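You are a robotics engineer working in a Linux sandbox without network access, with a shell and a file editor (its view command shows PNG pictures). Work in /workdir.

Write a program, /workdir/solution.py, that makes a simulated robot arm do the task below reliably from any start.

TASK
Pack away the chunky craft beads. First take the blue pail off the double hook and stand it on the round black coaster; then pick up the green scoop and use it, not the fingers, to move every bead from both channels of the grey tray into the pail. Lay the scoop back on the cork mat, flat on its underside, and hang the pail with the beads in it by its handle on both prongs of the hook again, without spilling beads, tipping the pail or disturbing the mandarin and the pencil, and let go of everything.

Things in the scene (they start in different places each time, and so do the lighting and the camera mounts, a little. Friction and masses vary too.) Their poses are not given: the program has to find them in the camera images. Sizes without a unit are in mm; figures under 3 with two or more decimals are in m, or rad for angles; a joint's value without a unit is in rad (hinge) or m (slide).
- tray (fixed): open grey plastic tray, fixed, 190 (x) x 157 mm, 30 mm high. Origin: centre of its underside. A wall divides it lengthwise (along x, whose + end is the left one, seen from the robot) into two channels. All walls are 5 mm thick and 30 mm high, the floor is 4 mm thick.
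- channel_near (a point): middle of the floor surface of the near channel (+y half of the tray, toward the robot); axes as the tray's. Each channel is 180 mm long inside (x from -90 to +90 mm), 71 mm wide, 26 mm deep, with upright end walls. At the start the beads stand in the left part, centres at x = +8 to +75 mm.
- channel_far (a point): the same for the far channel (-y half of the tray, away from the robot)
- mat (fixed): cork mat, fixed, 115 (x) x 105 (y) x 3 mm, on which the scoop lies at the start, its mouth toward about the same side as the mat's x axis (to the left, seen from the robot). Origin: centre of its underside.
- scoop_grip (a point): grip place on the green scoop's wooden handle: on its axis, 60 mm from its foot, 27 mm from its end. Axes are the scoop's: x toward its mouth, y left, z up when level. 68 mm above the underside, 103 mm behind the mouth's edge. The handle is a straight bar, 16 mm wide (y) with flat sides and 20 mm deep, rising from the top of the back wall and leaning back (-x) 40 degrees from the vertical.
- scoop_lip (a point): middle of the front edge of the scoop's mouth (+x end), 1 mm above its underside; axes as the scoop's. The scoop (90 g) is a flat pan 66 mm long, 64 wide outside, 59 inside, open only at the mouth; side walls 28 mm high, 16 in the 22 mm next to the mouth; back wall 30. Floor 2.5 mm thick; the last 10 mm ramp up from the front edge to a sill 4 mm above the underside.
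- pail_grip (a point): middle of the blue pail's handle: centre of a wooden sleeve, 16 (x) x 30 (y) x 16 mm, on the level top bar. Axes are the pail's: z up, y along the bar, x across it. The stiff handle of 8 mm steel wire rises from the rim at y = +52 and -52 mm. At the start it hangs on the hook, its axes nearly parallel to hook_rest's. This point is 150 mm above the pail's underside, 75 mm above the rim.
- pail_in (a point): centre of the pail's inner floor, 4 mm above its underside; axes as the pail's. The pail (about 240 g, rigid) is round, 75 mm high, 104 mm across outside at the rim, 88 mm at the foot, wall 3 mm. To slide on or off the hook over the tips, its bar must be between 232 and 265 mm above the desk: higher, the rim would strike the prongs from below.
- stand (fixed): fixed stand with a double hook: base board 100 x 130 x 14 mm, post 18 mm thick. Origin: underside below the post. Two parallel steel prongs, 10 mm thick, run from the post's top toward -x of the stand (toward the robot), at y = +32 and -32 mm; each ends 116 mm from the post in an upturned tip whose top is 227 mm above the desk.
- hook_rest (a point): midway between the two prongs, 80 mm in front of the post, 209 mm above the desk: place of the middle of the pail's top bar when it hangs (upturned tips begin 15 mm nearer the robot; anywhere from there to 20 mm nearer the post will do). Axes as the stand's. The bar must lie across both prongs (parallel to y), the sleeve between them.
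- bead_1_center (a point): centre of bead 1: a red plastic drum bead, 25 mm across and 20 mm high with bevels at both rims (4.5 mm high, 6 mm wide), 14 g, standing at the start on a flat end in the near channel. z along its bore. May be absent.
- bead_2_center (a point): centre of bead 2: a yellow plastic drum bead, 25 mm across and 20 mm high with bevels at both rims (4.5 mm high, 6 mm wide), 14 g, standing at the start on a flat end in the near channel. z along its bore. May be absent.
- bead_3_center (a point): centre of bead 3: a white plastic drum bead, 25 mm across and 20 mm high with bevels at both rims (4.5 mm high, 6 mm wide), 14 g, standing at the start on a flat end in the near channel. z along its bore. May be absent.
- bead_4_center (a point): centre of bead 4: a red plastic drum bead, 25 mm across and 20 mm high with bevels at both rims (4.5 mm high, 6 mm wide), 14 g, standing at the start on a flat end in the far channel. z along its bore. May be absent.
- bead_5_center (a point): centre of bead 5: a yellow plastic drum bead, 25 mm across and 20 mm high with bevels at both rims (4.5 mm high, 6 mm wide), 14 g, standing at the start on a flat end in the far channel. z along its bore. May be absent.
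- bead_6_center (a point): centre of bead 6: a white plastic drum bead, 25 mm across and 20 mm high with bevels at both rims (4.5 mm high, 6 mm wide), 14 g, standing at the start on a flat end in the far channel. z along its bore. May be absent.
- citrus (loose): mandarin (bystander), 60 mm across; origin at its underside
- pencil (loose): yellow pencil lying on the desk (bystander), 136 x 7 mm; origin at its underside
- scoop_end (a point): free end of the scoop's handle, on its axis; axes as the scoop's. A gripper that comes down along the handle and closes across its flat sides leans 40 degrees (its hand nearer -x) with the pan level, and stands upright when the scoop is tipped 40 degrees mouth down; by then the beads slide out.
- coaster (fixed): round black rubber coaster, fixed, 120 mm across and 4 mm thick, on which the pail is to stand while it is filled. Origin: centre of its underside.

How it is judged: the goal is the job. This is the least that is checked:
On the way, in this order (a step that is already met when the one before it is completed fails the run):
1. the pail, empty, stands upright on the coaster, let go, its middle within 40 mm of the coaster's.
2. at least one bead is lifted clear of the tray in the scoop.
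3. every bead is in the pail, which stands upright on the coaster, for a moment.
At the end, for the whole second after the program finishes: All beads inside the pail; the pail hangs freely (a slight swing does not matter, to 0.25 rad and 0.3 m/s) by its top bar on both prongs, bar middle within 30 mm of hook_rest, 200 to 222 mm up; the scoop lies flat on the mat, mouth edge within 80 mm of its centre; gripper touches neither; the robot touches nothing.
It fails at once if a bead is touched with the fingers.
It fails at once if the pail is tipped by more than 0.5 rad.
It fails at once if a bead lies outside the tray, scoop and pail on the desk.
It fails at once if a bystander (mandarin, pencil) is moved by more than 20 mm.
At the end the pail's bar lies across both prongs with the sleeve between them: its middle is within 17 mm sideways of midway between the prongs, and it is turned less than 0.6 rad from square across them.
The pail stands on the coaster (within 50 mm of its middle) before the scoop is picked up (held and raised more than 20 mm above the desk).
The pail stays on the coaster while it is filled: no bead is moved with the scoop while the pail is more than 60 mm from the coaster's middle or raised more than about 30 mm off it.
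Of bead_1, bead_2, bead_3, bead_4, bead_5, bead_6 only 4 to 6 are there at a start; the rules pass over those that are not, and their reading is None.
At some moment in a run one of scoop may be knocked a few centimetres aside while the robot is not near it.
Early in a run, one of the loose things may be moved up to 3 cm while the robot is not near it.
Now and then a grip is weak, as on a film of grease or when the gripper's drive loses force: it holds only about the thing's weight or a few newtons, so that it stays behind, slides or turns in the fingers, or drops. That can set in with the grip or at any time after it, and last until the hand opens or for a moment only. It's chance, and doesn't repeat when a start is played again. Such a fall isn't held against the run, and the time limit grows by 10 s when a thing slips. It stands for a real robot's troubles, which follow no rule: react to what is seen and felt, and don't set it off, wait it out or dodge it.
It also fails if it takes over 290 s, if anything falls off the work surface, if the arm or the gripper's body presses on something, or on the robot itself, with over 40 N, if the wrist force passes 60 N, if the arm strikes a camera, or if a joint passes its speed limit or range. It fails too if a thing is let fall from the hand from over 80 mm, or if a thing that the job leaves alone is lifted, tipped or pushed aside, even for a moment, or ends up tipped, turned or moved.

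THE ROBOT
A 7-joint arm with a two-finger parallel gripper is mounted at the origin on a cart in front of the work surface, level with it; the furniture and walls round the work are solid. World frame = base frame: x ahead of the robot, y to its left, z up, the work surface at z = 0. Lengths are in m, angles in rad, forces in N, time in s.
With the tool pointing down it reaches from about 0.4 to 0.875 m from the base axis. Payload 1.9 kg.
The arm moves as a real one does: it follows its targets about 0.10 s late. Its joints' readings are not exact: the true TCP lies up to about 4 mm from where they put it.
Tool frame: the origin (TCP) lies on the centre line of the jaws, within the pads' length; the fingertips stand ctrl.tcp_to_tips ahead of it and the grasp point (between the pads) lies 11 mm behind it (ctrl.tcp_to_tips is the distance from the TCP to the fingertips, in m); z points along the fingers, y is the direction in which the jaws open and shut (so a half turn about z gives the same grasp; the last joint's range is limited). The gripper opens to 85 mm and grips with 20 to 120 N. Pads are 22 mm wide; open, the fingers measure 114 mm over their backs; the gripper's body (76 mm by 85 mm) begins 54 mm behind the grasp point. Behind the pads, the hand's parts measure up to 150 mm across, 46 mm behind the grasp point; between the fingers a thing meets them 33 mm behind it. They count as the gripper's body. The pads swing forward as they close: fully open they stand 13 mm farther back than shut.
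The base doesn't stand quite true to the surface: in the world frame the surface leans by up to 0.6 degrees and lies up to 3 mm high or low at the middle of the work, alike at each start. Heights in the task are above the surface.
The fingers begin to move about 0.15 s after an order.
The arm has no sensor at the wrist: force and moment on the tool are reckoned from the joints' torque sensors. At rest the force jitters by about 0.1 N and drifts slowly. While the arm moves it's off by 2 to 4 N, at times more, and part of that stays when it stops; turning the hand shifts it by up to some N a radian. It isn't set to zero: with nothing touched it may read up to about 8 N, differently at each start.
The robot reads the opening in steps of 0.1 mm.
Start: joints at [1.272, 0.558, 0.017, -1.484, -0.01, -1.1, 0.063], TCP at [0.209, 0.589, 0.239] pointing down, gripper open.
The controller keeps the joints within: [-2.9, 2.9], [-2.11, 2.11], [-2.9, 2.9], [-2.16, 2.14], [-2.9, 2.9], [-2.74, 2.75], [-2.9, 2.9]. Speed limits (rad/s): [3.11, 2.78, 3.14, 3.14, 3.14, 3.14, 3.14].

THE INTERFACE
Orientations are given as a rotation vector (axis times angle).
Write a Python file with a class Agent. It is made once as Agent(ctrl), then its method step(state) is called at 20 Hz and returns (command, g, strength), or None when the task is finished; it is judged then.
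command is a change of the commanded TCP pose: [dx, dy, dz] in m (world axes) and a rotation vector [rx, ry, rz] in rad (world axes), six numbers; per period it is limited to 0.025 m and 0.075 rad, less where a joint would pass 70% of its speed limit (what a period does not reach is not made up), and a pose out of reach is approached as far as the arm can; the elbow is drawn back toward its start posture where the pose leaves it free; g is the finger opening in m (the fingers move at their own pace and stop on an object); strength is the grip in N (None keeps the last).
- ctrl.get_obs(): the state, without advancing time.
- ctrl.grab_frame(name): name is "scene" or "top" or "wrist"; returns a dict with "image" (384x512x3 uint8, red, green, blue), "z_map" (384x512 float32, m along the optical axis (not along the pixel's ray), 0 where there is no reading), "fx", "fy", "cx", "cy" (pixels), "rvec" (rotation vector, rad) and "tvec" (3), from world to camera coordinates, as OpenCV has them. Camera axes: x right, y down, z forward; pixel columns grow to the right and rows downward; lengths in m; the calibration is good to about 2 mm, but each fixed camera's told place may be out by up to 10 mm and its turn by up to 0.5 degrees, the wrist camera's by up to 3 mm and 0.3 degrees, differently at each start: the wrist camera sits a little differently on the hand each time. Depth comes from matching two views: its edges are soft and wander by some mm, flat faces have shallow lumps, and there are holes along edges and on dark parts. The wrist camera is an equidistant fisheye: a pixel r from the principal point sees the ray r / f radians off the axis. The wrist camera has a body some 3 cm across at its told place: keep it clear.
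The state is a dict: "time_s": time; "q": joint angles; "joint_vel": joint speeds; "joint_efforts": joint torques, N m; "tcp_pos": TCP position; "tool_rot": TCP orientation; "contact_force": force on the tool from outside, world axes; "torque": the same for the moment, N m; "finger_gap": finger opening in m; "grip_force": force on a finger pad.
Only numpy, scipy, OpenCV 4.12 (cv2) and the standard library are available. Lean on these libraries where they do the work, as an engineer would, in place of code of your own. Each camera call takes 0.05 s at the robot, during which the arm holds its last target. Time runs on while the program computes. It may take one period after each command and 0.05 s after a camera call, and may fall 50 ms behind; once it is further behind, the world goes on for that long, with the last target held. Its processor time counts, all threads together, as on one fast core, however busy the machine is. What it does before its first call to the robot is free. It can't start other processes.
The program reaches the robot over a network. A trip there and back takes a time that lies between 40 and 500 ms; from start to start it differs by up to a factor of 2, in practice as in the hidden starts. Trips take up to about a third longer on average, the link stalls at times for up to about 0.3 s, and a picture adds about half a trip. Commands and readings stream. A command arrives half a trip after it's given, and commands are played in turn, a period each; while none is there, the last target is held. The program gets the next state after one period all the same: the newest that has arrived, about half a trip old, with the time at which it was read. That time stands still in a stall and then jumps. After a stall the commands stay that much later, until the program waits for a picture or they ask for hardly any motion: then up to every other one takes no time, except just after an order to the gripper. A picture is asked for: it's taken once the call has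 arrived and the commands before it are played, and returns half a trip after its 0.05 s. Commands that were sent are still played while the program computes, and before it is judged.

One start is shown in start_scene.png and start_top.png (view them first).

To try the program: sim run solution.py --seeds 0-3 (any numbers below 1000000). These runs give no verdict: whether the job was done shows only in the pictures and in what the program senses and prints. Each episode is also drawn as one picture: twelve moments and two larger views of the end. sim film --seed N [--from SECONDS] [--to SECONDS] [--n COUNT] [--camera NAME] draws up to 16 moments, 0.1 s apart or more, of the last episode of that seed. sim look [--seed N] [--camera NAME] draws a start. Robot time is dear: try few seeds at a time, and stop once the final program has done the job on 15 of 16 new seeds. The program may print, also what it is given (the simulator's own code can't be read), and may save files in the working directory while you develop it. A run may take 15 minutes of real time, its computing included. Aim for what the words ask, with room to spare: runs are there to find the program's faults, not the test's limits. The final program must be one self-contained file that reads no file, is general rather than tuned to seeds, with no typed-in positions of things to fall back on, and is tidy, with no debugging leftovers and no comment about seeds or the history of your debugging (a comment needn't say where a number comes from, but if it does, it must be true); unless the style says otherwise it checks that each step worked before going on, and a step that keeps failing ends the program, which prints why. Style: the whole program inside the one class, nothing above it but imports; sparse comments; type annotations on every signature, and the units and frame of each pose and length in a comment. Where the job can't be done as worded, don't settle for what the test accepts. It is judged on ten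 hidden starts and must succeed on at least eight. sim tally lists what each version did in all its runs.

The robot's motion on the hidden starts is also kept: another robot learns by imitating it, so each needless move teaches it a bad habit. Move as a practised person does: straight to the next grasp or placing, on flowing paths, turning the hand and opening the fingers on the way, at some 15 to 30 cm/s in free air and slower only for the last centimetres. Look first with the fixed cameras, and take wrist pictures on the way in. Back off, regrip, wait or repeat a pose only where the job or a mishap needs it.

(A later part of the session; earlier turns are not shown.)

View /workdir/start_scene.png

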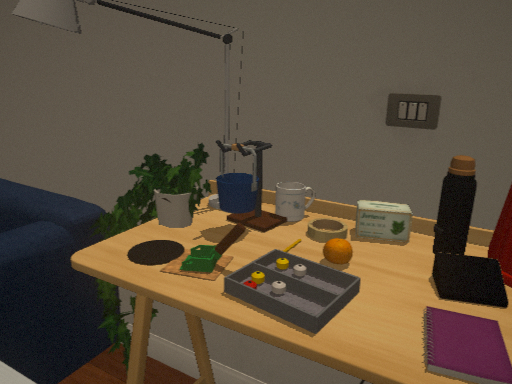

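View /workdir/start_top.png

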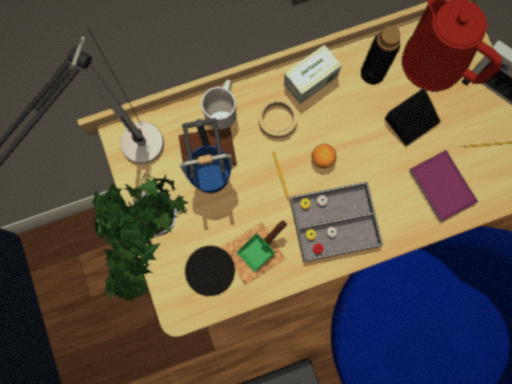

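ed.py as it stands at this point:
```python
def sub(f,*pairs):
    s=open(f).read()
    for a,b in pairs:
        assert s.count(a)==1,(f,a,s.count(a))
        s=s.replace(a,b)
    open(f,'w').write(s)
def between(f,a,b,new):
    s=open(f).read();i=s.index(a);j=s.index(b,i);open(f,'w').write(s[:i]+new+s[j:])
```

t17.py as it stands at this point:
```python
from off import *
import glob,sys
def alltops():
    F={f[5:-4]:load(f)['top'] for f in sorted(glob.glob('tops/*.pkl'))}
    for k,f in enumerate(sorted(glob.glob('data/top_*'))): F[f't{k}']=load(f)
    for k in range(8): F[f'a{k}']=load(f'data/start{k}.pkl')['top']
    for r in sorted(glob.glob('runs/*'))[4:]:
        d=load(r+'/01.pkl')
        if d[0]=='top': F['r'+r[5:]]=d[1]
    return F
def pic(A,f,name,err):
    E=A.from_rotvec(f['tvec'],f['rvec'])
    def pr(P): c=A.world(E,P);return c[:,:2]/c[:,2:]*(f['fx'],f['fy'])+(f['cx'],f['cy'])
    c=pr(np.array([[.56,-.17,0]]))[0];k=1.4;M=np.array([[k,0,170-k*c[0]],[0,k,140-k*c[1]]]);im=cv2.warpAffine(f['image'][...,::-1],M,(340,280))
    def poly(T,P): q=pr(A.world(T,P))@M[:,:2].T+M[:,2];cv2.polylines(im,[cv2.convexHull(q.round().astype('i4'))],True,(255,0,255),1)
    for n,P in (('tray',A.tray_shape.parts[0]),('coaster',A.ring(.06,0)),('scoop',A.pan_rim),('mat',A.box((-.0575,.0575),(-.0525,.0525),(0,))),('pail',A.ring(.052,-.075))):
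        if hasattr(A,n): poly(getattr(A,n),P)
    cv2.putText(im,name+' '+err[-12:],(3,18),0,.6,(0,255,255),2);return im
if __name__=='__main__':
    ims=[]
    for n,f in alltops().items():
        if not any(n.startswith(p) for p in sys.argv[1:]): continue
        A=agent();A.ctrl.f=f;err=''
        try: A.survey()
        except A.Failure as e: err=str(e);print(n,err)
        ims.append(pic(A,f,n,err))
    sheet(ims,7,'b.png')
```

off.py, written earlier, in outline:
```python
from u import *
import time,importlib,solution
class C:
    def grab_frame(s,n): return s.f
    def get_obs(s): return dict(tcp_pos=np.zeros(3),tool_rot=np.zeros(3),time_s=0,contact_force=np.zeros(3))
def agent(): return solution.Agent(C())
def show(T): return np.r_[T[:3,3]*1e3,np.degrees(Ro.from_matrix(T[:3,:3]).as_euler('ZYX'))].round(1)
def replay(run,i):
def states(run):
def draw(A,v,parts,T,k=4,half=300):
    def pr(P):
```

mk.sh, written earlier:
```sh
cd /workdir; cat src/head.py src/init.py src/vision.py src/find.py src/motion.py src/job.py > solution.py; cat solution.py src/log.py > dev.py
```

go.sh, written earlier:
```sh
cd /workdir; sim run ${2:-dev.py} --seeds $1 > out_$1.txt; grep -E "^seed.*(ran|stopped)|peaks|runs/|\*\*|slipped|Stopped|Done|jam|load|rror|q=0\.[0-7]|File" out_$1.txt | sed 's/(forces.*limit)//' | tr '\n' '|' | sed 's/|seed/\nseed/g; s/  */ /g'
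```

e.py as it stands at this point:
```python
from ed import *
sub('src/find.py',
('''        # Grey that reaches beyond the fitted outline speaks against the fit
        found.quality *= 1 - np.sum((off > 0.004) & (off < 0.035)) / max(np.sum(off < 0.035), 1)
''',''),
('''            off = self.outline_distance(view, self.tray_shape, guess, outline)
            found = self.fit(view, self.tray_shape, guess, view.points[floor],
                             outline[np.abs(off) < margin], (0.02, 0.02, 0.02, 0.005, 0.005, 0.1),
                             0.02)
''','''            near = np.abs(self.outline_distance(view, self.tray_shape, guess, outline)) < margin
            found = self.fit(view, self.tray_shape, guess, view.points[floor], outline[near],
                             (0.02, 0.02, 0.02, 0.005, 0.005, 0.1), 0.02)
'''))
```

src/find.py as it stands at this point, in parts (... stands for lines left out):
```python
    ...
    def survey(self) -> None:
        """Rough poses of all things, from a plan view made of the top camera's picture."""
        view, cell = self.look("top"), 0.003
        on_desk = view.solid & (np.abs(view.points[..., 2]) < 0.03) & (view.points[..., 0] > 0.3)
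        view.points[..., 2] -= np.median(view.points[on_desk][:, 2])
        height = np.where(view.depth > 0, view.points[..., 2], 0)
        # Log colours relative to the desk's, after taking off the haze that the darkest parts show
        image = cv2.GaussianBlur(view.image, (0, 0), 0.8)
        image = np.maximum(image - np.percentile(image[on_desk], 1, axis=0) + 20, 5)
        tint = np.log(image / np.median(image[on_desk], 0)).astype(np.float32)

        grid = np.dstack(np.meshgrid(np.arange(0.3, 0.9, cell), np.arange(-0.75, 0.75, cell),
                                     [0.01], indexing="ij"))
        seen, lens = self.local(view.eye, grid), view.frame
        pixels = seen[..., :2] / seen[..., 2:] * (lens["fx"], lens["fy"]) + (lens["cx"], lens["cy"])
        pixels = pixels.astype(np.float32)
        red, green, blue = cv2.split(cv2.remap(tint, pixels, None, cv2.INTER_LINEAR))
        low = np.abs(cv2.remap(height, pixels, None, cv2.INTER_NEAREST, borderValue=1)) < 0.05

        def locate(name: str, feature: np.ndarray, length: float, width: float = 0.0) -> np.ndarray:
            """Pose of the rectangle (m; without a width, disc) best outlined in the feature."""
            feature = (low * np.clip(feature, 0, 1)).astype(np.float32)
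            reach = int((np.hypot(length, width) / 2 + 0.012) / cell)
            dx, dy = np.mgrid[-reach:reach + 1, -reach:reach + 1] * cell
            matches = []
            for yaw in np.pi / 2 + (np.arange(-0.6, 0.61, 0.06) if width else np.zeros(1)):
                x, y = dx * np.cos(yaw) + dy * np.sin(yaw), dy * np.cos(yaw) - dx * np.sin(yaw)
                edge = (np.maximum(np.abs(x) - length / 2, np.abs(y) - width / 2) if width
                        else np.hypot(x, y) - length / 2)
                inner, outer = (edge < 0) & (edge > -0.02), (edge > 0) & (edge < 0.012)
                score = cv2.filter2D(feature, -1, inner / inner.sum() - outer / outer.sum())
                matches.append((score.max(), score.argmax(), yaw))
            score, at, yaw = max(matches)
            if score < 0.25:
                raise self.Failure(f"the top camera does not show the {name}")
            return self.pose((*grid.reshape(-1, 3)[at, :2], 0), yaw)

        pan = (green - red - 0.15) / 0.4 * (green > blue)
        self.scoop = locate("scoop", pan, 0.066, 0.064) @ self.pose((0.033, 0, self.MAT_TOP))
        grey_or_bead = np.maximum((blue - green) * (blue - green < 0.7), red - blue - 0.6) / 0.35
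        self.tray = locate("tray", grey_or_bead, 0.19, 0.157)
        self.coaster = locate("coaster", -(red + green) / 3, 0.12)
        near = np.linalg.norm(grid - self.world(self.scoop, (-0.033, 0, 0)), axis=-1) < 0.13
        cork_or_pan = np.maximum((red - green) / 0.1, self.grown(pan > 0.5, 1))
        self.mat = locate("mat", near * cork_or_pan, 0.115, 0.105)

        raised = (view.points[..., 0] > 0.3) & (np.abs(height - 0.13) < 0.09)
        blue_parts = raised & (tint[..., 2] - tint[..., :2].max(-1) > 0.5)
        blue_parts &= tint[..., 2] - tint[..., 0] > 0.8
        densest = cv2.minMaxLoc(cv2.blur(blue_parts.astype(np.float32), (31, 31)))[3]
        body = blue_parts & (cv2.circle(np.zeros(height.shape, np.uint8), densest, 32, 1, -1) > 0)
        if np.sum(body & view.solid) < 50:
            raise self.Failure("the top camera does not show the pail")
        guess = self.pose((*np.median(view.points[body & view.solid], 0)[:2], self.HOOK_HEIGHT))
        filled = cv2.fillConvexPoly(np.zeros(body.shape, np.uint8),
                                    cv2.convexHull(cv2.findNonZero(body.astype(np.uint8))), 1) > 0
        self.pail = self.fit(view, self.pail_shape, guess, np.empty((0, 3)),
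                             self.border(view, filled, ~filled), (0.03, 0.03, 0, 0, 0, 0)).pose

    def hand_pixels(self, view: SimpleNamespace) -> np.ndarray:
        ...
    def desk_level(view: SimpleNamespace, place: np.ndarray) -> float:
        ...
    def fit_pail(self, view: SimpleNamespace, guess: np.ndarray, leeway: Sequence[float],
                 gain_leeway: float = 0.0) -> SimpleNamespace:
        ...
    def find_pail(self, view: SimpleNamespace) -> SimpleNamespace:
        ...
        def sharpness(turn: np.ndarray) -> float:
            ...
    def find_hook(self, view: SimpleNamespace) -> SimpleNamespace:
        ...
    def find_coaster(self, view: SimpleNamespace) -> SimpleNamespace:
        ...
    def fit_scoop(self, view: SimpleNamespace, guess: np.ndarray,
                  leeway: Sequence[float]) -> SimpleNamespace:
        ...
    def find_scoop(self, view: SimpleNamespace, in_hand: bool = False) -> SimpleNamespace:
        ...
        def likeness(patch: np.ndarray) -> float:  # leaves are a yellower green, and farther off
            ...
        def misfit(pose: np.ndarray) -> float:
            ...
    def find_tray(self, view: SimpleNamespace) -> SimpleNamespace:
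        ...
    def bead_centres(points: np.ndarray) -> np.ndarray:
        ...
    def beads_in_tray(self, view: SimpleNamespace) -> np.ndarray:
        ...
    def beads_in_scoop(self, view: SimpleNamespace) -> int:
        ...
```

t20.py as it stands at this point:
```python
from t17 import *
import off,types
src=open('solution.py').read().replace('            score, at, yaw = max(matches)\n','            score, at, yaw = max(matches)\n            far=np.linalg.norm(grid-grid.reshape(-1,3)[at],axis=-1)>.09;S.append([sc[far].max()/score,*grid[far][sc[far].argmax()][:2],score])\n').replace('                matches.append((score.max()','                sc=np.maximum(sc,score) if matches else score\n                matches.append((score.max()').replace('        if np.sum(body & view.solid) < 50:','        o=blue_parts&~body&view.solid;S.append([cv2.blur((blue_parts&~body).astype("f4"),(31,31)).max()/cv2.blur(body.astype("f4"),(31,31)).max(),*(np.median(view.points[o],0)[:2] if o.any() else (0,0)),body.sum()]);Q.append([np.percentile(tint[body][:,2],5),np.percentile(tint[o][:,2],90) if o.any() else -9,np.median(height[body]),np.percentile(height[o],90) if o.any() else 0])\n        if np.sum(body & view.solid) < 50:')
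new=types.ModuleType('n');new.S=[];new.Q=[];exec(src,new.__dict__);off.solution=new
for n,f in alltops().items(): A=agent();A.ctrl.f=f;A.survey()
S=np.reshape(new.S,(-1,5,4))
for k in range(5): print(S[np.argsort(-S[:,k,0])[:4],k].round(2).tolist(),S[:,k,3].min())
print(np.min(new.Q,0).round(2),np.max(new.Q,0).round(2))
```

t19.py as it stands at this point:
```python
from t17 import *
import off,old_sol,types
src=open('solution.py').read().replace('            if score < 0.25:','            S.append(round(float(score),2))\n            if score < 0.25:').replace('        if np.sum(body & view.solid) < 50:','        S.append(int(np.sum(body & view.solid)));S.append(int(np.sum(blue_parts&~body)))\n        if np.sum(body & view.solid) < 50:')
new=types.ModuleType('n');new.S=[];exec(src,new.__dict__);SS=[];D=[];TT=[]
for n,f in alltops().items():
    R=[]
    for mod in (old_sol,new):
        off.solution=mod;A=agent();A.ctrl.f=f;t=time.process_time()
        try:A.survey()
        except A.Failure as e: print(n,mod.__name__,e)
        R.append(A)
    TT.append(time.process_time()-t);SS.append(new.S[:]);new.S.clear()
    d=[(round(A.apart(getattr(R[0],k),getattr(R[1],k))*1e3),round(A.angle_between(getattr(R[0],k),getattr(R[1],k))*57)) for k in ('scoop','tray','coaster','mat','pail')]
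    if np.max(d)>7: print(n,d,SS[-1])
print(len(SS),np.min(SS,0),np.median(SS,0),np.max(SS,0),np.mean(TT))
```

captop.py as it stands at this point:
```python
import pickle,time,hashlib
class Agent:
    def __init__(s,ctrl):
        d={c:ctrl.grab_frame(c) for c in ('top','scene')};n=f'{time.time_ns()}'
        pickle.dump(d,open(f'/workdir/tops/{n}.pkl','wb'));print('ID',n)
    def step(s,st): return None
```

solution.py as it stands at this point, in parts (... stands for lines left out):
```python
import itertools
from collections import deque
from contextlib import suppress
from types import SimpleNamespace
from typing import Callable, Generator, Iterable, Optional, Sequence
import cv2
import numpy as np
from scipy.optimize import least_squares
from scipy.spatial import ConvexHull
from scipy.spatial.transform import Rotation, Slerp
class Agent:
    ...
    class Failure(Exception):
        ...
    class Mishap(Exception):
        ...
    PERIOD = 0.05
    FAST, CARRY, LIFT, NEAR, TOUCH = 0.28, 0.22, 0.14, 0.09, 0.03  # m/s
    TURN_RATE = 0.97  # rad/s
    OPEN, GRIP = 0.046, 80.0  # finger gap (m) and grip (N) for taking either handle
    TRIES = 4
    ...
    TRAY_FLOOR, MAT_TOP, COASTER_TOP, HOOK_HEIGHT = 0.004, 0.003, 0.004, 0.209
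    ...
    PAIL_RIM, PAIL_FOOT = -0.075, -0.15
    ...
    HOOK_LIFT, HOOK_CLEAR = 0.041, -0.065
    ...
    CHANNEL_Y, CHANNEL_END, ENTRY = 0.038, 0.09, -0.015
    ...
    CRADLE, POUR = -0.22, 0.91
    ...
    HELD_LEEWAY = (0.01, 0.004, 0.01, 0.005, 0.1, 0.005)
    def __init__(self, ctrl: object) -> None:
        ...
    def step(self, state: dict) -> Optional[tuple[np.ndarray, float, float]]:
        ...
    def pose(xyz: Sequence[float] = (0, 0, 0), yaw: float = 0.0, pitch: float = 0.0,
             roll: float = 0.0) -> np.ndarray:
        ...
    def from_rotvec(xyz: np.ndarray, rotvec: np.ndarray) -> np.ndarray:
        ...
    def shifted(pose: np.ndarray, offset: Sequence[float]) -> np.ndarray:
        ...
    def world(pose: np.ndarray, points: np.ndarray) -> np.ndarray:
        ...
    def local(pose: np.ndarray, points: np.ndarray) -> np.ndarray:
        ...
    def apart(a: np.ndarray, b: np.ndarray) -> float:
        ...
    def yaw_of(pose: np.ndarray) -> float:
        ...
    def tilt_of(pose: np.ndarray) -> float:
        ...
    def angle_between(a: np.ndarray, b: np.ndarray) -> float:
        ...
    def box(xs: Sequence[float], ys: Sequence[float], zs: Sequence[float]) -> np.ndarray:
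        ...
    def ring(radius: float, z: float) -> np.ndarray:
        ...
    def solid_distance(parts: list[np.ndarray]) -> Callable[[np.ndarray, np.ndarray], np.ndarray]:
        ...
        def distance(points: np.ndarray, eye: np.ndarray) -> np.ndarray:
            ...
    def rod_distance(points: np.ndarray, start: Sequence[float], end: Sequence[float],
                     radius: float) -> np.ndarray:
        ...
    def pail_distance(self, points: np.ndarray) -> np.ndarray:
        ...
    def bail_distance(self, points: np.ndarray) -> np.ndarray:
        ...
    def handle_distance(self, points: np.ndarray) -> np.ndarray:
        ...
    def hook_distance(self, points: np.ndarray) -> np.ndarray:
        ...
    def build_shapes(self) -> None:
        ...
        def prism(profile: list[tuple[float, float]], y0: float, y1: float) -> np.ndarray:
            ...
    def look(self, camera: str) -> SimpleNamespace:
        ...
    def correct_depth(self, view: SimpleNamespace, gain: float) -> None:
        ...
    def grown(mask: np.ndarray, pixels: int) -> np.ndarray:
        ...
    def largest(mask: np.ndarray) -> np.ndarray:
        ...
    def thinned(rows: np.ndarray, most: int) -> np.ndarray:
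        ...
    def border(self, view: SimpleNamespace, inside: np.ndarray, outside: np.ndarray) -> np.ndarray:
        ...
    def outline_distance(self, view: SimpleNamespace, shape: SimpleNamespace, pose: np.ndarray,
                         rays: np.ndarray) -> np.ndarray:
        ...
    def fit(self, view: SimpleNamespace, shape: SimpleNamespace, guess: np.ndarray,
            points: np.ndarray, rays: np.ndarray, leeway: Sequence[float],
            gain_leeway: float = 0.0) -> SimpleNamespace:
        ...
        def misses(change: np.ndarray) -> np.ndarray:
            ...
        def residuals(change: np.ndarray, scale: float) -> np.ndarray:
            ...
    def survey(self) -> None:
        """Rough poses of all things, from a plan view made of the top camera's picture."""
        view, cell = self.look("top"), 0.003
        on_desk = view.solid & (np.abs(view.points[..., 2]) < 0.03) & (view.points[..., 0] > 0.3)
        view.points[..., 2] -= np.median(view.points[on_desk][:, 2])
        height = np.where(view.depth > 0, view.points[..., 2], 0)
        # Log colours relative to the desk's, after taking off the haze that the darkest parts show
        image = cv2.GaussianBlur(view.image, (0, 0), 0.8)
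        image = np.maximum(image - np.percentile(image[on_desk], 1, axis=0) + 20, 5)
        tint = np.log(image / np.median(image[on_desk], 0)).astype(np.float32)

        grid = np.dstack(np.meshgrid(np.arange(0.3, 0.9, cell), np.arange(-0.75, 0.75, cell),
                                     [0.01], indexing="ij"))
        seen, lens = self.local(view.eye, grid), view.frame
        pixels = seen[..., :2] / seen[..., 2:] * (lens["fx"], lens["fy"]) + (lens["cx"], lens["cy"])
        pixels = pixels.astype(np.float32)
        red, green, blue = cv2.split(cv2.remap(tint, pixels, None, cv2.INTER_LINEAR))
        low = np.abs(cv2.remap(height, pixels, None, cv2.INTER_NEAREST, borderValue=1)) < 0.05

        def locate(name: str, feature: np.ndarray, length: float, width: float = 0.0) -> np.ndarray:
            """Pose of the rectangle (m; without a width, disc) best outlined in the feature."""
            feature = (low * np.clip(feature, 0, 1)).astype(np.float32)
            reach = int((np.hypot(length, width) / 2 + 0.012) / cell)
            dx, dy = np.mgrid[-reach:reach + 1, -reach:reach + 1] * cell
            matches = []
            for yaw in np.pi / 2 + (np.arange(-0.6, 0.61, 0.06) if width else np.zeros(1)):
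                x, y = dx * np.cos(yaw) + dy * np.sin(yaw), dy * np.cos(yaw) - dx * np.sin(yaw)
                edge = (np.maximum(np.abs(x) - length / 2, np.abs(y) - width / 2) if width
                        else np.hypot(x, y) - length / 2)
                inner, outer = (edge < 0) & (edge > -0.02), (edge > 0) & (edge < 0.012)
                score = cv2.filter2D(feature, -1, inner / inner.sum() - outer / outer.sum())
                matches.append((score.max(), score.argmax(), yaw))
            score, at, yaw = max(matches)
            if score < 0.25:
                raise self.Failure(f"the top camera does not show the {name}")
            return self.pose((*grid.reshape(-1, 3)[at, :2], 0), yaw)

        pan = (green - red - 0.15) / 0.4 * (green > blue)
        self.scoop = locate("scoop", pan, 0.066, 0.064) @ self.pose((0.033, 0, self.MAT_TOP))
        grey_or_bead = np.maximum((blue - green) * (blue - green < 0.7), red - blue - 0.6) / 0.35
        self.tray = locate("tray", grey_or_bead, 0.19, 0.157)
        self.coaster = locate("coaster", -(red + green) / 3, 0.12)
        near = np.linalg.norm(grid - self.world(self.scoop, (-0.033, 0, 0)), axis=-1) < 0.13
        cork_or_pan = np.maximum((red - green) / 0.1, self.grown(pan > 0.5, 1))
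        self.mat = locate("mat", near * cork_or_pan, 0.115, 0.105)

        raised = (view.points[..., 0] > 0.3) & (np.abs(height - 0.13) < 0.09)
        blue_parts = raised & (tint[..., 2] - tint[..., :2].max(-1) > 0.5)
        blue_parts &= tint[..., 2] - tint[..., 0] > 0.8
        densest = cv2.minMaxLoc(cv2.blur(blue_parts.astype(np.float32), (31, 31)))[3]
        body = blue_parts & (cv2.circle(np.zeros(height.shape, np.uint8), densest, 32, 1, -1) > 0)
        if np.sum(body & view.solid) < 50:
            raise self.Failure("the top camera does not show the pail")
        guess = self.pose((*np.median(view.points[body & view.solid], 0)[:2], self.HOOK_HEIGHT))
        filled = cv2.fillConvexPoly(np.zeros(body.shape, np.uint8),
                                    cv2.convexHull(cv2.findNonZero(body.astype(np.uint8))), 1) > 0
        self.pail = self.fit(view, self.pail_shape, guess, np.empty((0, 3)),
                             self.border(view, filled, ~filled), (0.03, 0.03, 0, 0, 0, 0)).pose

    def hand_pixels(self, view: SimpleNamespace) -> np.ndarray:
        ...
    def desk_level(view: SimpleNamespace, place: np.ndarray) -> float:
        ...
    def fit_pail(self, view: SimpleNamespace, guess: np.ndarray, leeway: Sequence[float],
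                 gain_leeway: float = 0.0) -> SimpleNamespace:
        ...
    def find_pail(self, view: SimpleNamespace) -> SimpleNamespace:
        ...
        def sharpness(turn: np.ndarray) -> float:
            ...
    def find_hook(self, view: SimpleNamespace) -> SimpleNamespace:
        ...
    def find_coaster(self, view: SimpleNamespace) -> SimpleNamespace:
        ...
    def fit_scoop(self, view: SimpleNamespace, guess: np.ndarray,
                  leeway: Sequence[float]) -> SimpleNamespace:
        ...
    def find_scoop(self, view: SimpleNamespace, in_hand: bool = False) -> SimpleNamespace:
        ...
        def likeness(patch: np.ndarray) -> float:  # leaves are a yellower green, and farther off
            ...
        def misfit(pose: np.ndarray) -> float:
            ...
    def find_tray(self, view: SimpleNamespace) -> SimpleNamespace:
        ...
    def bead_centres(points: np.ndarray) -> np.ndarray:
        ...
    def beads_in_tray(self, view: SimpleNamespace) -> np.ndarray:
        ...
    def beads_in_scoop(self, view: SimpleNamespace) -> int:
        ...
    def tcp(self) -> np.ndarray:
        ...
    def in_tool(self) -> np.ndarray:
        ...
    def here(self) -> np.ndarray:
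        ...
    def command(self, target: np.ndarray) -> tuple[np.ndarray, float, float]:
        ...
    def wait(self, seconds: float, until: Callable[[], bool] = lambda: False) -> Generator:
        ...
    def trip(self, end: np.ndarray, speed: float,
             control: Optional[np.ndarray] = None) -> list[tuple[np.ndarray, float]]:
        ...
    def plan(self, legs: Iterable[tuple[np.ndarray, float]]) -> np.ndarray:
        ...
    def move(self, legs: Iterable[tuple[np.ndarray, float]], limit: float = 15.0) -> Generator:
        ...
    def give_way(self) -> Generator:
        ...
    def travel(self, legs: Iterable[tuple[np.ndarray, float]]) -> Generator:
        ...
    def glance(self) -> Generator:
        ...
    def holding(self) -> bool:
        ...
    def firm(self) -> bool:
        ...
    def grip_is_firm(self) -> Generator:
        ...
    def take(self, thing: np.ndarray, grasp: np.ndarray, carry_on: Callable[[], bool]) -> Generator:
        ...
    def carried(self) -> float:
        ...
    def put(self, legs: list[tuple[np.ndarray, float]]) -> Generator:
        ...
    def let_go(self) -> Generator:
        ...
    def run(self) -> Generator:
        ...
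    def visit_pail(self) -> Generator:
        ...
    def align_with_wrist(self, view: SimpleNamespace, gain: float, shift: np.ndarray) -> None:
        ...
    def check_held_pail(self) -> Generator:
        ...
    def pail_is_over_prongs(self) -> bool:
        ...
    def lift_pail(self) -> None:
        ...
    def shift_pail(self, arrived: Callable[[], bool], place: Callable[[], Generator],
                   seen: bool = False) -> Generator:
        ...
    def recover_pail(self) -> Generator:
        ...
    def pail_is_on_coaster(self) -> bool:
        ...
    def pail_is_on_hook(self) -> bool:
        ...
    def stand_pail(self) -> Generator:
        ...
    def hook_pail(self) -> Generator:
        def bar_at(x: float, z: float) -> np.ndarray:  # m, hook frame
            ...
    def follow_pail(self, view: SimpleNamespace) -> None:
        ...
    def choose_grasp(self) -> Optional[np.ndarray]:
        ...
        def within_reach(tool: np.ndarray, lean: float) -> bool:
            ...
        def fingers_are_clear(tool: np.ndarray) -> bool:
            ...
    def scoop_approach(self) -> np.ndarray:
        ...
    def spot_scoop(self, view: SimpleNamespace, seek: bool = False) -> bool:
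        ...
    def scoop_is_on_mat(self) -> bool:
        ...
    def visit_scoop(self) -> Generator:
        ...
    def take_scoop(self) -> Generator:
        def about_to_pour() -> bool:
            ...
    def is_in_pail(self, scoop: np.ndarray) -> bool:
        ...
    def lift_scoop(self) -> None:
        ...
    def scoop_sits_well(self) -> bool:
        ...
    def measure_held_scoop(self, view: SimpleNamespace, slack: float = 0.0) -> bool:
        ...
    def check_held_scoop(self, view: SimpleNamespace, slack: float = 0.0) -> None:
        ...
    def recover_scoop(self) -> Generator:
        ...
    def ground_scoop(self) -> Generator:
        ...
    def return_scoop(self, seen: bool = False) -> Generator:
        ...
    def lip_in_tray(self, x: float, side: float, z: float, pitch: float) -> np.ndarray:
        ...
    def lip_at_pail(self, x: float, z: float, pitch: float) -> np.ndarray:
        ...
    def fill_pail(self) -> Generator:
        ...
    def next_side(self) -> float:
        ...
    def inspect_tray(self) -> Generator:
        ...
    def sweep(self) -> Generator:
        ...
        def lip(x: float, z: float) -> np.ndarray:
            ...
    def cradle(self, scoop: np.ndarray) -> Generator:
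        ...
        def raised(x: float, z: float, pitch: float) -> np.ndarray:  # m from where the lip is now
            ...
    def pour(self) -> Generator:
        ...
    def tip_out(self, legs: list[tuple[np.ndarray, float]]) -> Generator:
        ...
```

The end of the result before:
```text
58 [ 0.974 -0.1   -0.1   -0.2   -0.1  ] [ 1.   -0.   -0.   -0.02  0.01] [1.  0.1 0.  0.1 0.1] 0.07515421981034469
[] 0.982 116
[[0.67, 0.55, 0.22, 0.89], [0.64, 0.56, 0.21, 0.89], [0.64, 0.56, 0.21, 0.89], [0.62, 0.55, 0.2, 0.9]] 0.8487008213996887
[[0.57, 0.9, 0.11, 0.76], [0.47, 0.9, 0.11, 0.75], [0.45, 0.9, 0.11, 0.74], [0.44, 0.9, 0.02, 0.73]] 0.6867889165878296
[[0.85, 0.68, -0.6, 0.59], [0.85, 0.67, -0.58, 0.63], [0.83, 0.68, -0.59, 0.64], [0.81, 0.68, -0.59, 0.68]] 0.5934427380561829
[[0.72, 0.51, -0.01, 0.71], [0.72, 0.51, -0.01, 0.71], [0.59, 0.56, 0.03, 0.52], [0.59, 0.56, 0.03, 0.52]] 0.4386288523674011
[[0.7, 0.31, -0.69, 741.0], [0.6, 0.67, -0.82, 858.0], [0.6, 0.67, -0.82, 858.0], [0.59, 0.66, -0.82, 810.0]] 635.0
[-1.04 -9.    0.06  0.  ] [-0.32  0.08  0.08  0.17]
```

```bash
cd /workdir && cat > e.py <<'EOF'
from ed import *
sub('src/find.py',
('''        low = np.abs(cv2.remap(height, pixels, None, cv2.INTER_NEAREST, borderValue=1)) < 0.05
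''','''        relief = np.abs(cv2.remap(height, pixels, None, cv2.INTER_NEAREST, borderValue=1))
'''),
('(low * np.clip(feature, 0, 1))','((relief < 0.05) * np.clip(feature, 0, 1))'),
('-(red + green) / 3, 0.12)','-(red + green) / 3 * (relief < 0.016), 0.12)'),
('''        raised = (view.points[..., 0] > 0.3) & (np.abs(height - 0.13) < 0.09)
''','''        bare = on_desk & (np.abs(tint[..., 2] - tint[..., 0]) < 0.3)
        over_desk = cv2.blur(bare.astype(np.float32), (91, 91)) > 0.25
        in_reach = np.hypot(view.points[..., 0], view.points[..., 1]) < 0.9
        raised = over_desk & in_reach & (np.abs(height - 0.13) < 0.09)
'''))
EOF
python3 e.py; sh mk.sh; sed -i 's/np.percentile(height\[o\],90) if o.any() else 0\]/cv2.blur(bare.astype("f4"),(91,91))[body].min()]/' t20.py; python3 t20.py; sed -i 's/if np.max(d)>7/d[2]=(d[2][0],0)\n    if np.max(d)>8/' t19.py; python3 t19.py
```

```text
[[0.67, 0.55, 0.22, 0.89], [0.64, 0.56, 0.21, 0.89], [0.64, 0.56, 0.21, 0.89], [0.62, 0.55, 0.2, 0.9]] 0.8487008213996887
[[0.57, 0.9, 0.11, 0.76], [0.47, 0.9, 0.11, 0.75], [0.45, 0.9, 0.11, 0.74], [0.44, 0.9, 0.02, 0.73]] 0.6867889165878296
[[0.68, 0.3, -0.7, 0.74], [0.68, 0.3, -0.7, 0.74], [0.67, 0.3, -0.69, 0.78], [0.67, 0.3, -0.69, 0.78]] 0.592512309551239
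[[0.72, 0.51, -0.01, 0.71], [0.72, 0.51, -0.01, 0.71], [0.59, 0.56, 0.03, 0.52], [0.59, 0.56, 0.03, 0.52]] 0.4386288523674011
[[0.16, 0.69, -0.56, 873.0], [0.09, 0.69, -0.56, 936.0], [0.09, 0.69, -0.56, 936.0], [0.08, 0.79, -0.1, 898.0]] 635.0
[-1.04 -9.    0.06  0.25] [-0.32 -0.18  0.08  0.5 ]
s508 [(1, 0), (15, 1), (0, 0), (1, 0), (3, 0)] [0.86, 0.72, 0.63, 0.81, 533, 0]
s510 [(11, 10), (2, 2), (1, 0), (0, 0), (2, 0)] [0.9, 0.71, 0.76, 0.71, 645, 2]
s620 [(2, 1), (2, 0), (1, 0), (0, 0), (708, 0)] [0.9, 0.73, 0.79, 0.73, 579, 0]
s621 [(1, 1), (18, 1), (1, 0), (1, 0), (9, 0)] [0.9, 0.73, 0.64, 0.78, 513, 0]
a6 [(3, 5), (2, 1), (2, 0), (2, 0), (10, 0)] [0.9, 0.73, 0.74, 0.71, 499, 0]
r008 [(3, 5), (2, 1), (2, 0), (2, 0), (10, 0)] [0.9, 0.73, 0.74, 0.71, 499, 0]
93 [  0.85   0.69   0.59   0.44 417.     0.  ] [  0.91   0.76   0.8    0.76 566.     0.  ] [  0.94   0.81   0.85   0.87 677.    89.  ] 0.4832688241612904
```

```bash
cd /workdir && cat > e.py <<'EOF'
from ed import *
sub('src/find.py',
('''        bare = on_desk & (np.abs(tint[..., 2] - tint[..., 0]) < 0.3)
        over_desk = cv2.blur(bare.astype(np.float32), (91, 91)) > 0.25
''',''),
('raised = over_desk & in_reach &','raised = in_reach &'),
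('''        height = np.where(view.depth > 0, view.points[..., 2], 0)
''',''),
('''.astype(np.float32)

        grid =''','''.astype(np.float32)
        bare = on_desk & (np.abs(tint[..., 2] - tint[..., 0]) < 0.3)
        height = np.where(view.depth > 0, view.points[..., 2], 0)
        height[cv2.blur(bare.astype(np.float32), (91, 91)) < 0.14] = -1  # beside the desk

        grid ='''))
EOF
python3 e.py; sh mk.sh; python3 t20.py;  python3 t19.py; awk 'length>100' solution.py; sed -n '/def survey/,/def hand_pixels/p' solution.py
```

```text
[[0.51, 0.54, 0.18, 0.92], [0.51, 0.53, 0.19, 0.9], [0.48, 0.53, 0.19, 0.91], [0.48, 0.53, 0.17, 0.91]] 0.8487008213996887
[[0.62, 0.9, 0.11, 0.76], [0.48, 0.9, 0.11, 0.75], [0.47, 0.9, 0.11, 0.74], [0.44, 0.9, 0.02, 0.73]] 0.6867889165878296
[[0.55, 0.3, -0.68, 0.69], [0.54, 0.3, -0.68, 0.65], [0.54, 0.3, -0.69, 0.69], [0.54, 0.3, -0.69, 0.78]] 0.592512309551239
[[0.72, 0.51, -0.01, 0.71], [0.72, 0.51, -0.01, 0.71], [0.59, 0.56, 0.03, 0.52], [0.59, 0.56, 0.03, 0.52]] 0.4386288523674011
[[0.16, 0.69, -0.56, 879.0], [0.09, 0.68, -0.57, 936.0], [0.09, 0.68, -0.57, 936.0], [0.09, 0.32, -0.7, 817.0]] 635.0
[-1.04 -9.    0.06  0.23] [-0.32  0.05  0.08  0.5 ]
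s508 [(1, 0), (15, 1), (0, 0), (1, 0), (3, 0)] [0.86, 0.72, 0.63, 0.81, 533, 1]
s510 [(11, 10), (2, 2), (1, 0), (0, 0), (2, 0)] [0.9, 0.71, 0.76, 0.71, 645, 18]
s620 [(2, 1), (2, 0), (1, 0), (0, 0), (708, 0)] [0.9, 0.73, 0.79, 0.73, 579, 4]
s621 [(1, 1), (18, 1), (1, 0), (1, 0), (9, 0)] [0.9, 0.73, 0.64, 0.78, 513, 27]
a6 [(3, 5), (2, 1), (2, 0), (2, 0), (10, 0)] [0.9, 0.73, 0.74, 0.71, 499, 37]
r008 [(3, 5), (2, 1), (2, 0), (2, 0), (10, 0)] [0.9, 0.73, 0.74, 0.71, 499, 37]
93 [  0.85   0.69   0.59   0.44 417.     0.  ] [  0.91   0.76   0.8    0.76 566.     6.  ] [  0.94   0.81   0.85   0.87 677.   105.  ] 0.4988285108064517
            floor &= view.solid & grey & ~hidden & (np.abs(z - self.TRAY_FLOOR) < min(margin * 0.7, 0.01))
    def survey(self) -> None:
        """Rough poses of all things, from a plan view made of the top camera's picture."""
        view, cell = self.look("top"), 0.003
        on_desk = view.solid & (np.abs(view.points[..., 2]) < 0.03) & (view.points[..., 0] > 0.3)
        view.points[..., 2] -= np.median(view.points[on_desk][:, 2])
        # Log colours relative to the desk's, after taking off the haze that the darkest parts show
        image = cv2.GaussianBlur(view.image, (0, 0), 0.8)
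        image = np.maximum(image - np.percentile(image[on_desk], 1, axis=0) + 20, 5)
        tint = np.log(image / np.median(image[on_desk], 0)).astype(np.float32)
        bare = on_desk & (np.abs(tint[..., 2] - tint[..., 0]) < 0.3)
        height = np.where(view.depth > 0, view.points[..., 2], 0)
        height[cv2.blur(bare.astype(np.float32), (91, 91)) < 0.14] = -1  # beside the desk

        grid = np.dstack(np.meshgrid(np.arange(0.3, 0.9, cell), np.arange(-0.75, 0.75, cell),
                                     [0.01], indexing="ij"))
        seen, lens = self.local(view.eye, grid), view.frame
        pixels = seen[..., :2] / seen[..., 2:] * (lens["fx"], lens["fy"]) + (lens["cx"], lens["cy"])
        pixels = pixels.astype(np.float32)
        red, green, blue = cv2.split(cv2.remap(tint, pixels, None, cv2.INTER_LINEAR))
        relief = np.abs(cv2.remap(height, pixels, None, cv2.INTER_NEAREST, borderValue=1))

        def locate(name: str, feature: np.ndarray, length: float, width: float = 0.0) -> np.ndarray:
            """Pose of the rectangle (m; without a width, disc) best outlined in the feature."""
            feature = ((relief < 0.05) * np.clip(feature, 0, 1)).astype(np.float32)
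            reach = int((np.hypot(length, width) / 2 + 0.012) / cell)
            dx, dy = np.mgrid[-reach:reach + 1, -reach:reach + 1] * cell
            matches = []
            for yaw in np.pi / 2 + (np.arange(-0.6, 0.61, 0.06) if width else np.zeros(1)):
                x, y = dx * np.cos(yaw) + dy * np.sin(yaw), dy * np.cos(yaw) - dx * np.sin(yaw)
                edge = (np.maximum(np.abs(x) - length / 2, np.abs(y) - width / 2) if width
                        else np.hypot(x, y) - length / 2)
                inner, outer = (edge < 0) & (edge > -0.02), (edge > 0) & (edge < 0.012)
                score = cv2.filter2D(feature, -1, inner / inner.sum() - outer / outer.sum())
                matches.append((score.max(), score.argmax(), yaw))
            score, at, yaw = max(matches)
            if score < 0.25:
                raise self.Failure(f"the top camera does not show the {name}")
            return self.pose((*grid.reshape(-1, 3)[at, :2], 0), yaw)

        pan = (green - red - 0.15) / 0.4 * (green > blue)
        self.scoop = locate("scoop", pan, 0.066, 0.064) @ self.pose((0.033, 0, self.MAT_TOP))
        grey_or_bead = np.maximum((blue - green) * (blue - green < 0.7), red - blue - 0.6) / 0.35
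        self.tray = locate("tray", grey_or_bead, 0.19, 0.157)
        self.coaster = locate("coaster", -(red + green) / 3 * (relief < 0.016), 0.12)
        near = np.linalg.norm(grid - self.world(self.scoop, (-0.033, 0, 0)), axis=-1) < 0.13
        cork_or_pan = np.maximum((red - green) / 0.1, self.grown(pan > 0.5, 1))
        self.mat = locate("mat", near * cork_or_pan, 0.115, 0.105)

        in_reach = np.hypot(view.points[..., 0], view.points[..., 1]) < 0.9
        raised = in_reach & (np.abs(height - 0.13) < 0.09)
        blue_parts = raised & (tint[..., 2] - tint[..., :2].max(-1) > 0.5)
        blue_parts &= tint[..., 2] - tint[..., 0] > 0.8
        densest = cv2.minMaxLoc(cv2.blur(blue_parts.astype(np.float32), (31, 31)))[3]
        body = blue_parts & (cv2.circle(np.zeros(height.shape, np.uint8), densest, 32, 1, -1) > 0)
        if np.sum(body & view.solid) < 50:
            raise self.Failure("the top camera does not show the pail")
        guess = self.pose((*np.median(view.points[body & view.solid], 0)[:2], self.HOOK_HEIGHT))
        filled = cv2.fillConvexPoly(np.zeros(body.shape, np.uint8),
                                    cv2.convexHull(cv2.findNonZero(body.astype(np.uint8))), 1) > 0
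        self.pail = self.fit(view, self.pail_shape, guess, np.empty((0, 3)),
                             self.border(view, filled, ~filled), (0.03, 0.03, 0, 0, 0, 0)).pose

    def hand_pixels(self, view: SimpleNamespace) -> np.ndarray:
```

```bash
cd /workdir && cat > e.py <<'EOF'
from ed import *
sub('src/find.py',
('''        cork_or_pan =''','''        near &= np.linalg.norm(grid - self.coaster[:3, 3], axis=-1) > 0.06
        cork_or_pan ='''),
('''            floor &= view.solid & grey & ~hidden & (np.abs(z - self.TRAY_FLOOR) < min(margin * 0.7, 0.01))
''','''            floor &= np.abs(z - self.TRAY_FLOOR) < min(margin * 0.7, 0.01)
            floor &= view.solid & grey & ~hidden
'''))
EOF
python3 e.py; sh mk.sh; sim run captop.py --seeds 700-727 > cap.txt; python3 - <<'EOF'
import re,os
for s,n in re.findall(r'seed (\d+):.*?ID (\d+)',open('cap.txt').read(),re.S): os.rename(f'tops/{n}.pkl',f'tops/n{s}.pkl')
EOF
python3 t20.py; python3 t17.py n
```

View /workdir/b.png

```text
[[0.53, 0.52, 0.19, 0.83], [0.52, 0.53, 0.19, 0.89], [0.51, 0.54, 0.18, 0.92], [0.51, 0.54, 0.17, 0.89]] 0.8256902098655701
[[0.62, 0.9, 0.11, 0.76], [0.48, 0.9, 0.11, 0.75], [0.47, 0.9, 0.11, 0.74], [0.47, 0.9, 0.11, 0.65]] 0.6513440012931824
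[[0.55, 0.3, -0.68, 0.69], [0.54, 0.3, -0.68, 0.65], [0.54, 0.3, -0.69, 0.69], [0.54, 0.3, -0.69, 0.78]] 0.5843331217765808
[[0.38, 0.34, -0.1, 0.5], [0.34, 0.35, -0.09, 0.52], [0.34, 0.56, -0.19, 0.72], [0.32, 0.33, -0.08, 0.59]] 0.4386288523674011
[[0.16, 0.69, -0.56, 879.0], [0.09, 0.68, -0.57, 936.0], [0.09, 0.68, -0.57, 936.0], [0.09, 0.32, -0.7, 817.0]] 486.0
[-1.04 -9.    0.06  0.23] [-0.19  0.05  0.08  0.5 ]
```

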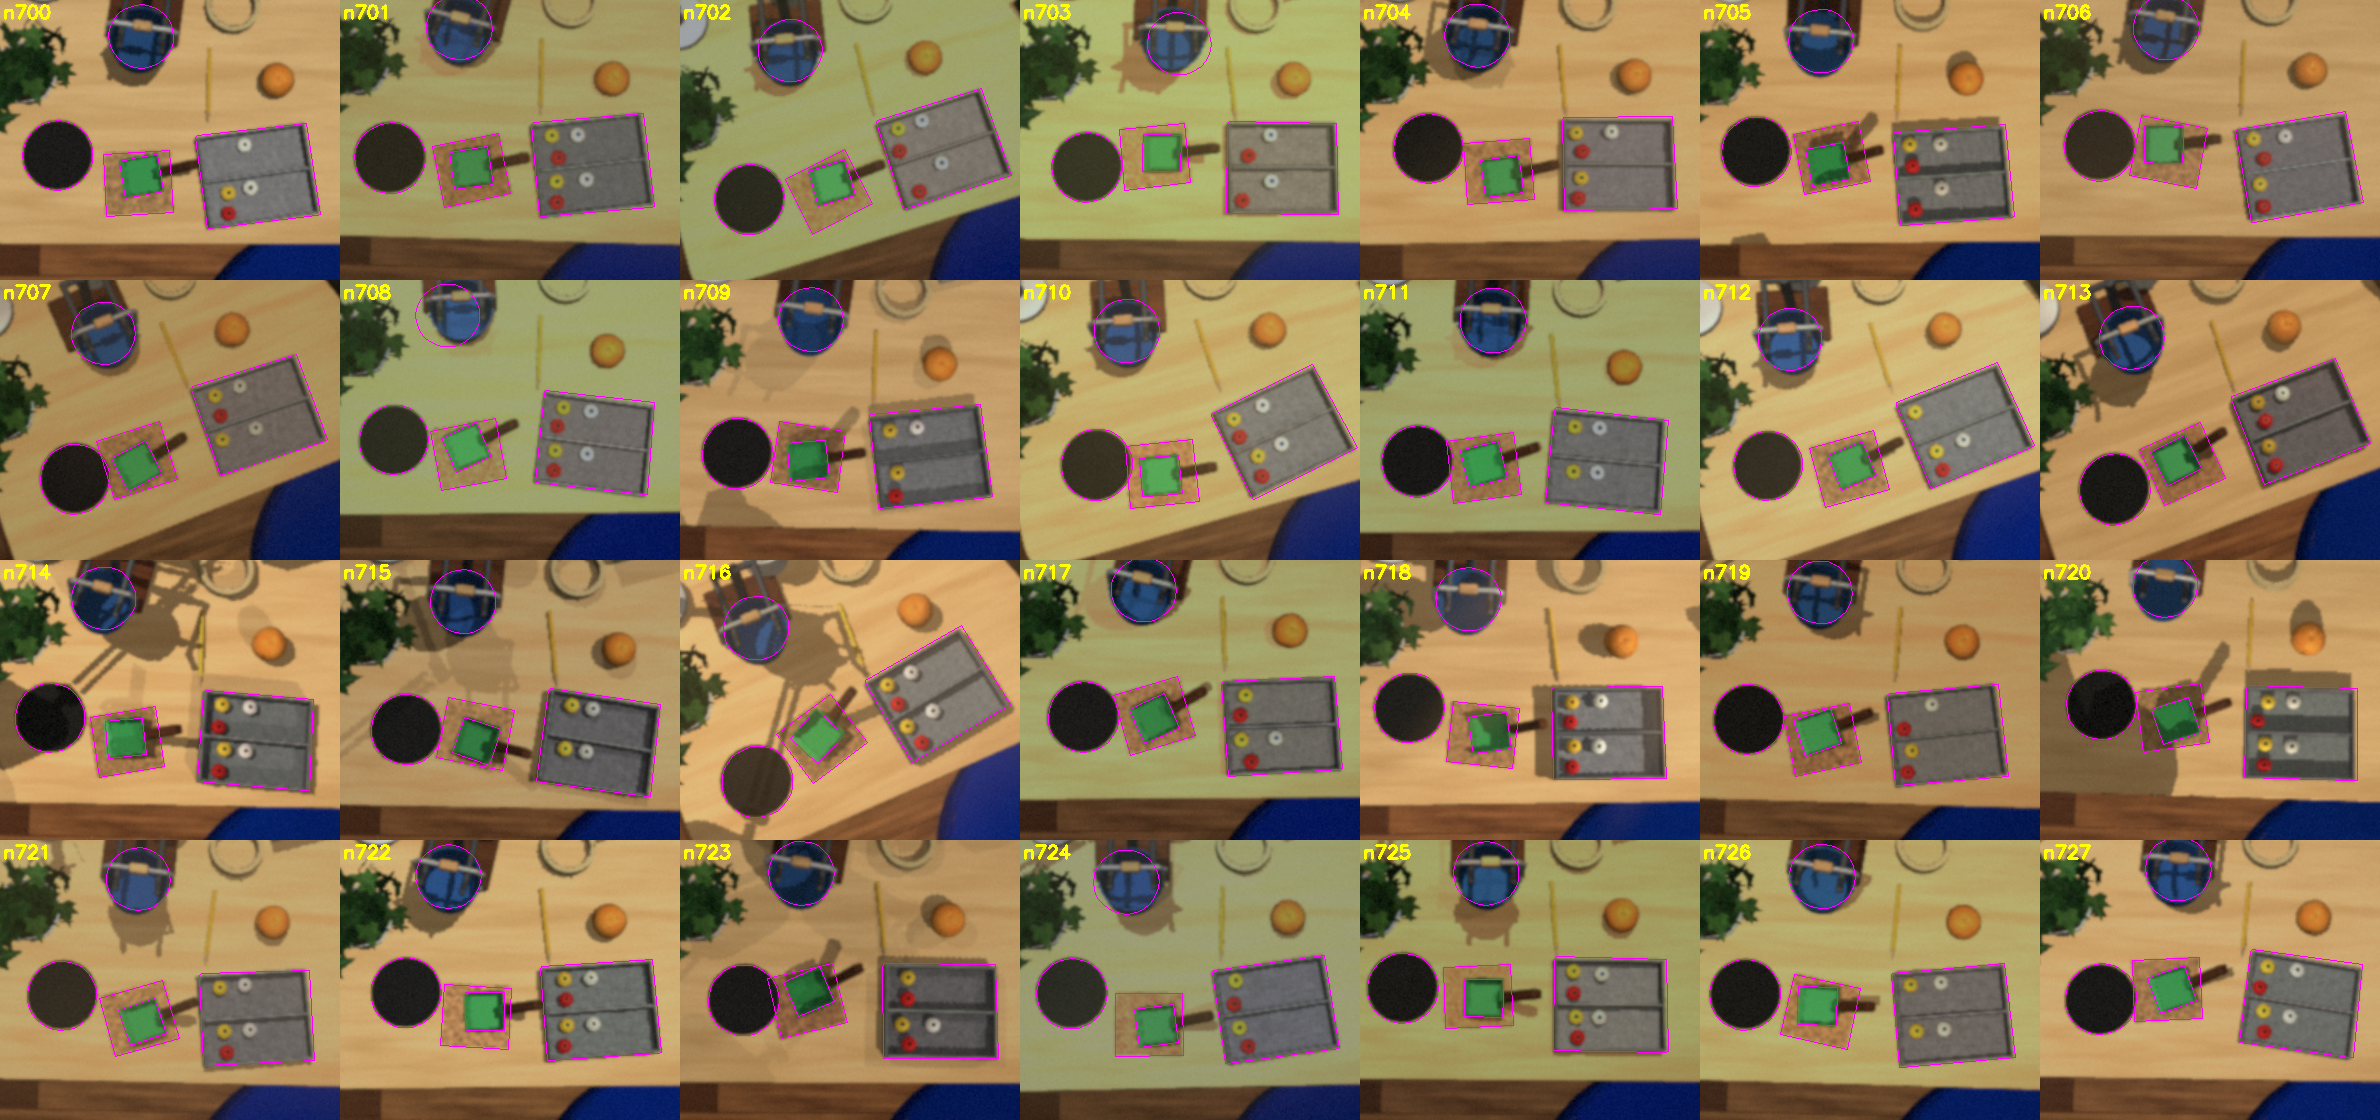

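```bash
cd /workdir && cp solution.py old_sol.py && cat > e.py <<'EOF'
from ed import *
between('src/find.py','        guess = self.pose((*np.median(view.points[body & view.solid]','    def hand_pixels',
'''        (col, row), _ = cv2.minEnclosingCircle(cv2.findNonZero(body.astype(np.uint8)))
        eye, ray = view.eye[:3, 3], view.eye[:3, :3] @ view.rays[round(row), round(col)]
        middle = eye + ray * (self.HOOK_HEIGHT + self.PAIL_RIM - 0.02 - eye[2]) / ray[2]
        self.pail = self.pose((*middle[:2], self.HOOK_HEIGHT))

''')
EOF
python3 e.py; sh mk.sh; python3 - <<'EOF'
from t17 import *
import off,old_sol,solution
D=[]
for n,f in alltops().items():
    R=[]
    for mod in (old_sol,solution):
        off.solution=mod;A=agent();A.ctrl.f=f;A.survey();R.append(A.pail[:2,3])
    d=(R[1]-R[0])*1e3;D.append(d)
    if np.linalg.norm(d)>8: print(n,d.round())
print(np.median(D,0),np.std(D,0))
EOF
sh go.sh 508; echo; grep -E "find_(pail|tray|coaster)|beads" out_508.txt
```

```text
n703 [10. 15.]
n708 [ 16. -16.]
n724 [  7. -10.]
s604 [ 3. -7.]
s614 [6. 7.]
s628 [ -3. -11.]
[1.2587 0.0272] [2.6151 3.6259]
seed 508: ran (48.96 s, 1.22 s of it while the program computed)| peaks : {'wrist_N': 11.56, 'joint_speed': 0.56}| /workdir/runs/033| 17.8 held True load 0 [466.9 -319.8 53.1 86.5 13.0 -0.2] d=[-1.0 -1.1 0.9 0.0 0.4 0.0] q=1.00| 22.1 held True load 2 [465.0 -219.4 52.1 88.1 -11.7 0.2] d=[-0.9 0.0 -0.6 0.1 0.8 0.1] q=1.00| 25.1 held True load 0 [503.6 12.1 72.9 89.8 50.9 -0.7] d=[0.0 0.0 0.0 0.0 0.0 -0.0] q=1.00| 27.5 held True load 0 [532.4 -319.1 41.0 87.8 11.0 1.1] d=[1.0 -0.2 0.7 0.0 -1.0 0.0] q=1.00| 31.8 held True load 3 [542.2 -221.8 52.5 88.2 -11.6 -0.0] d=[-1.2 0.2 -0.6 0.1 1.1 -0.0] q=1.00| 34.9 held True load 0 [504.7 7.3 72.7 89.4 50.9 -0.6] d=[-0.0 0.0 -0.0 -0.0 0.0 -0.0] q=1.00| Done.|
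    4.8 find_pail [720.7 -87.5 203.8 -13.3 0.3 -0.2] d=[12.0 -7.6 -5.2 -13.3 0.3 -0.2] q=0.86
    4.8 find_coaster [501.6 14.8 -3.8 90.0 0.0 0.0] d=[-9.2 -15.6 -3.8 0.0 0.0 0.0] q=0.99
    17.8 find_tray [500.7 -307.0 -3.7 87.8 -0.3 0.3] d=[2.1 1.0 -3.7 1.3 -0.3 0.3] q=1.00
    beads 5 [[0.073, -0.054], [0.059, -0.019], [0.012, -0.053], [0.064, 0.022], [0.064, 0.057]]
    27.5 find_tray [500.8 -307.3 -3.8 87.9 -0.3 0.2] d=[-0.3 -0.1 -0.2 0.0 0.0 -0.0] q=1.00
    beads 3 [[0.072, -0.055], [0.059, -0.02], [0.012, -0.053]]
    40.1 find_pail [500.4 16.8 154.3 -86.1 -0.4 -0.0] d=[-2.0 -1.2 1.6 3.9 -0.4 -0.0] q=0.93
    47.4 find_pail [719.3 -93.1 204.7 -12.4 0.6 0.5] d=[0.4 -1.4 -1.3 -0.0 0.6 0.5] q=0.85
```

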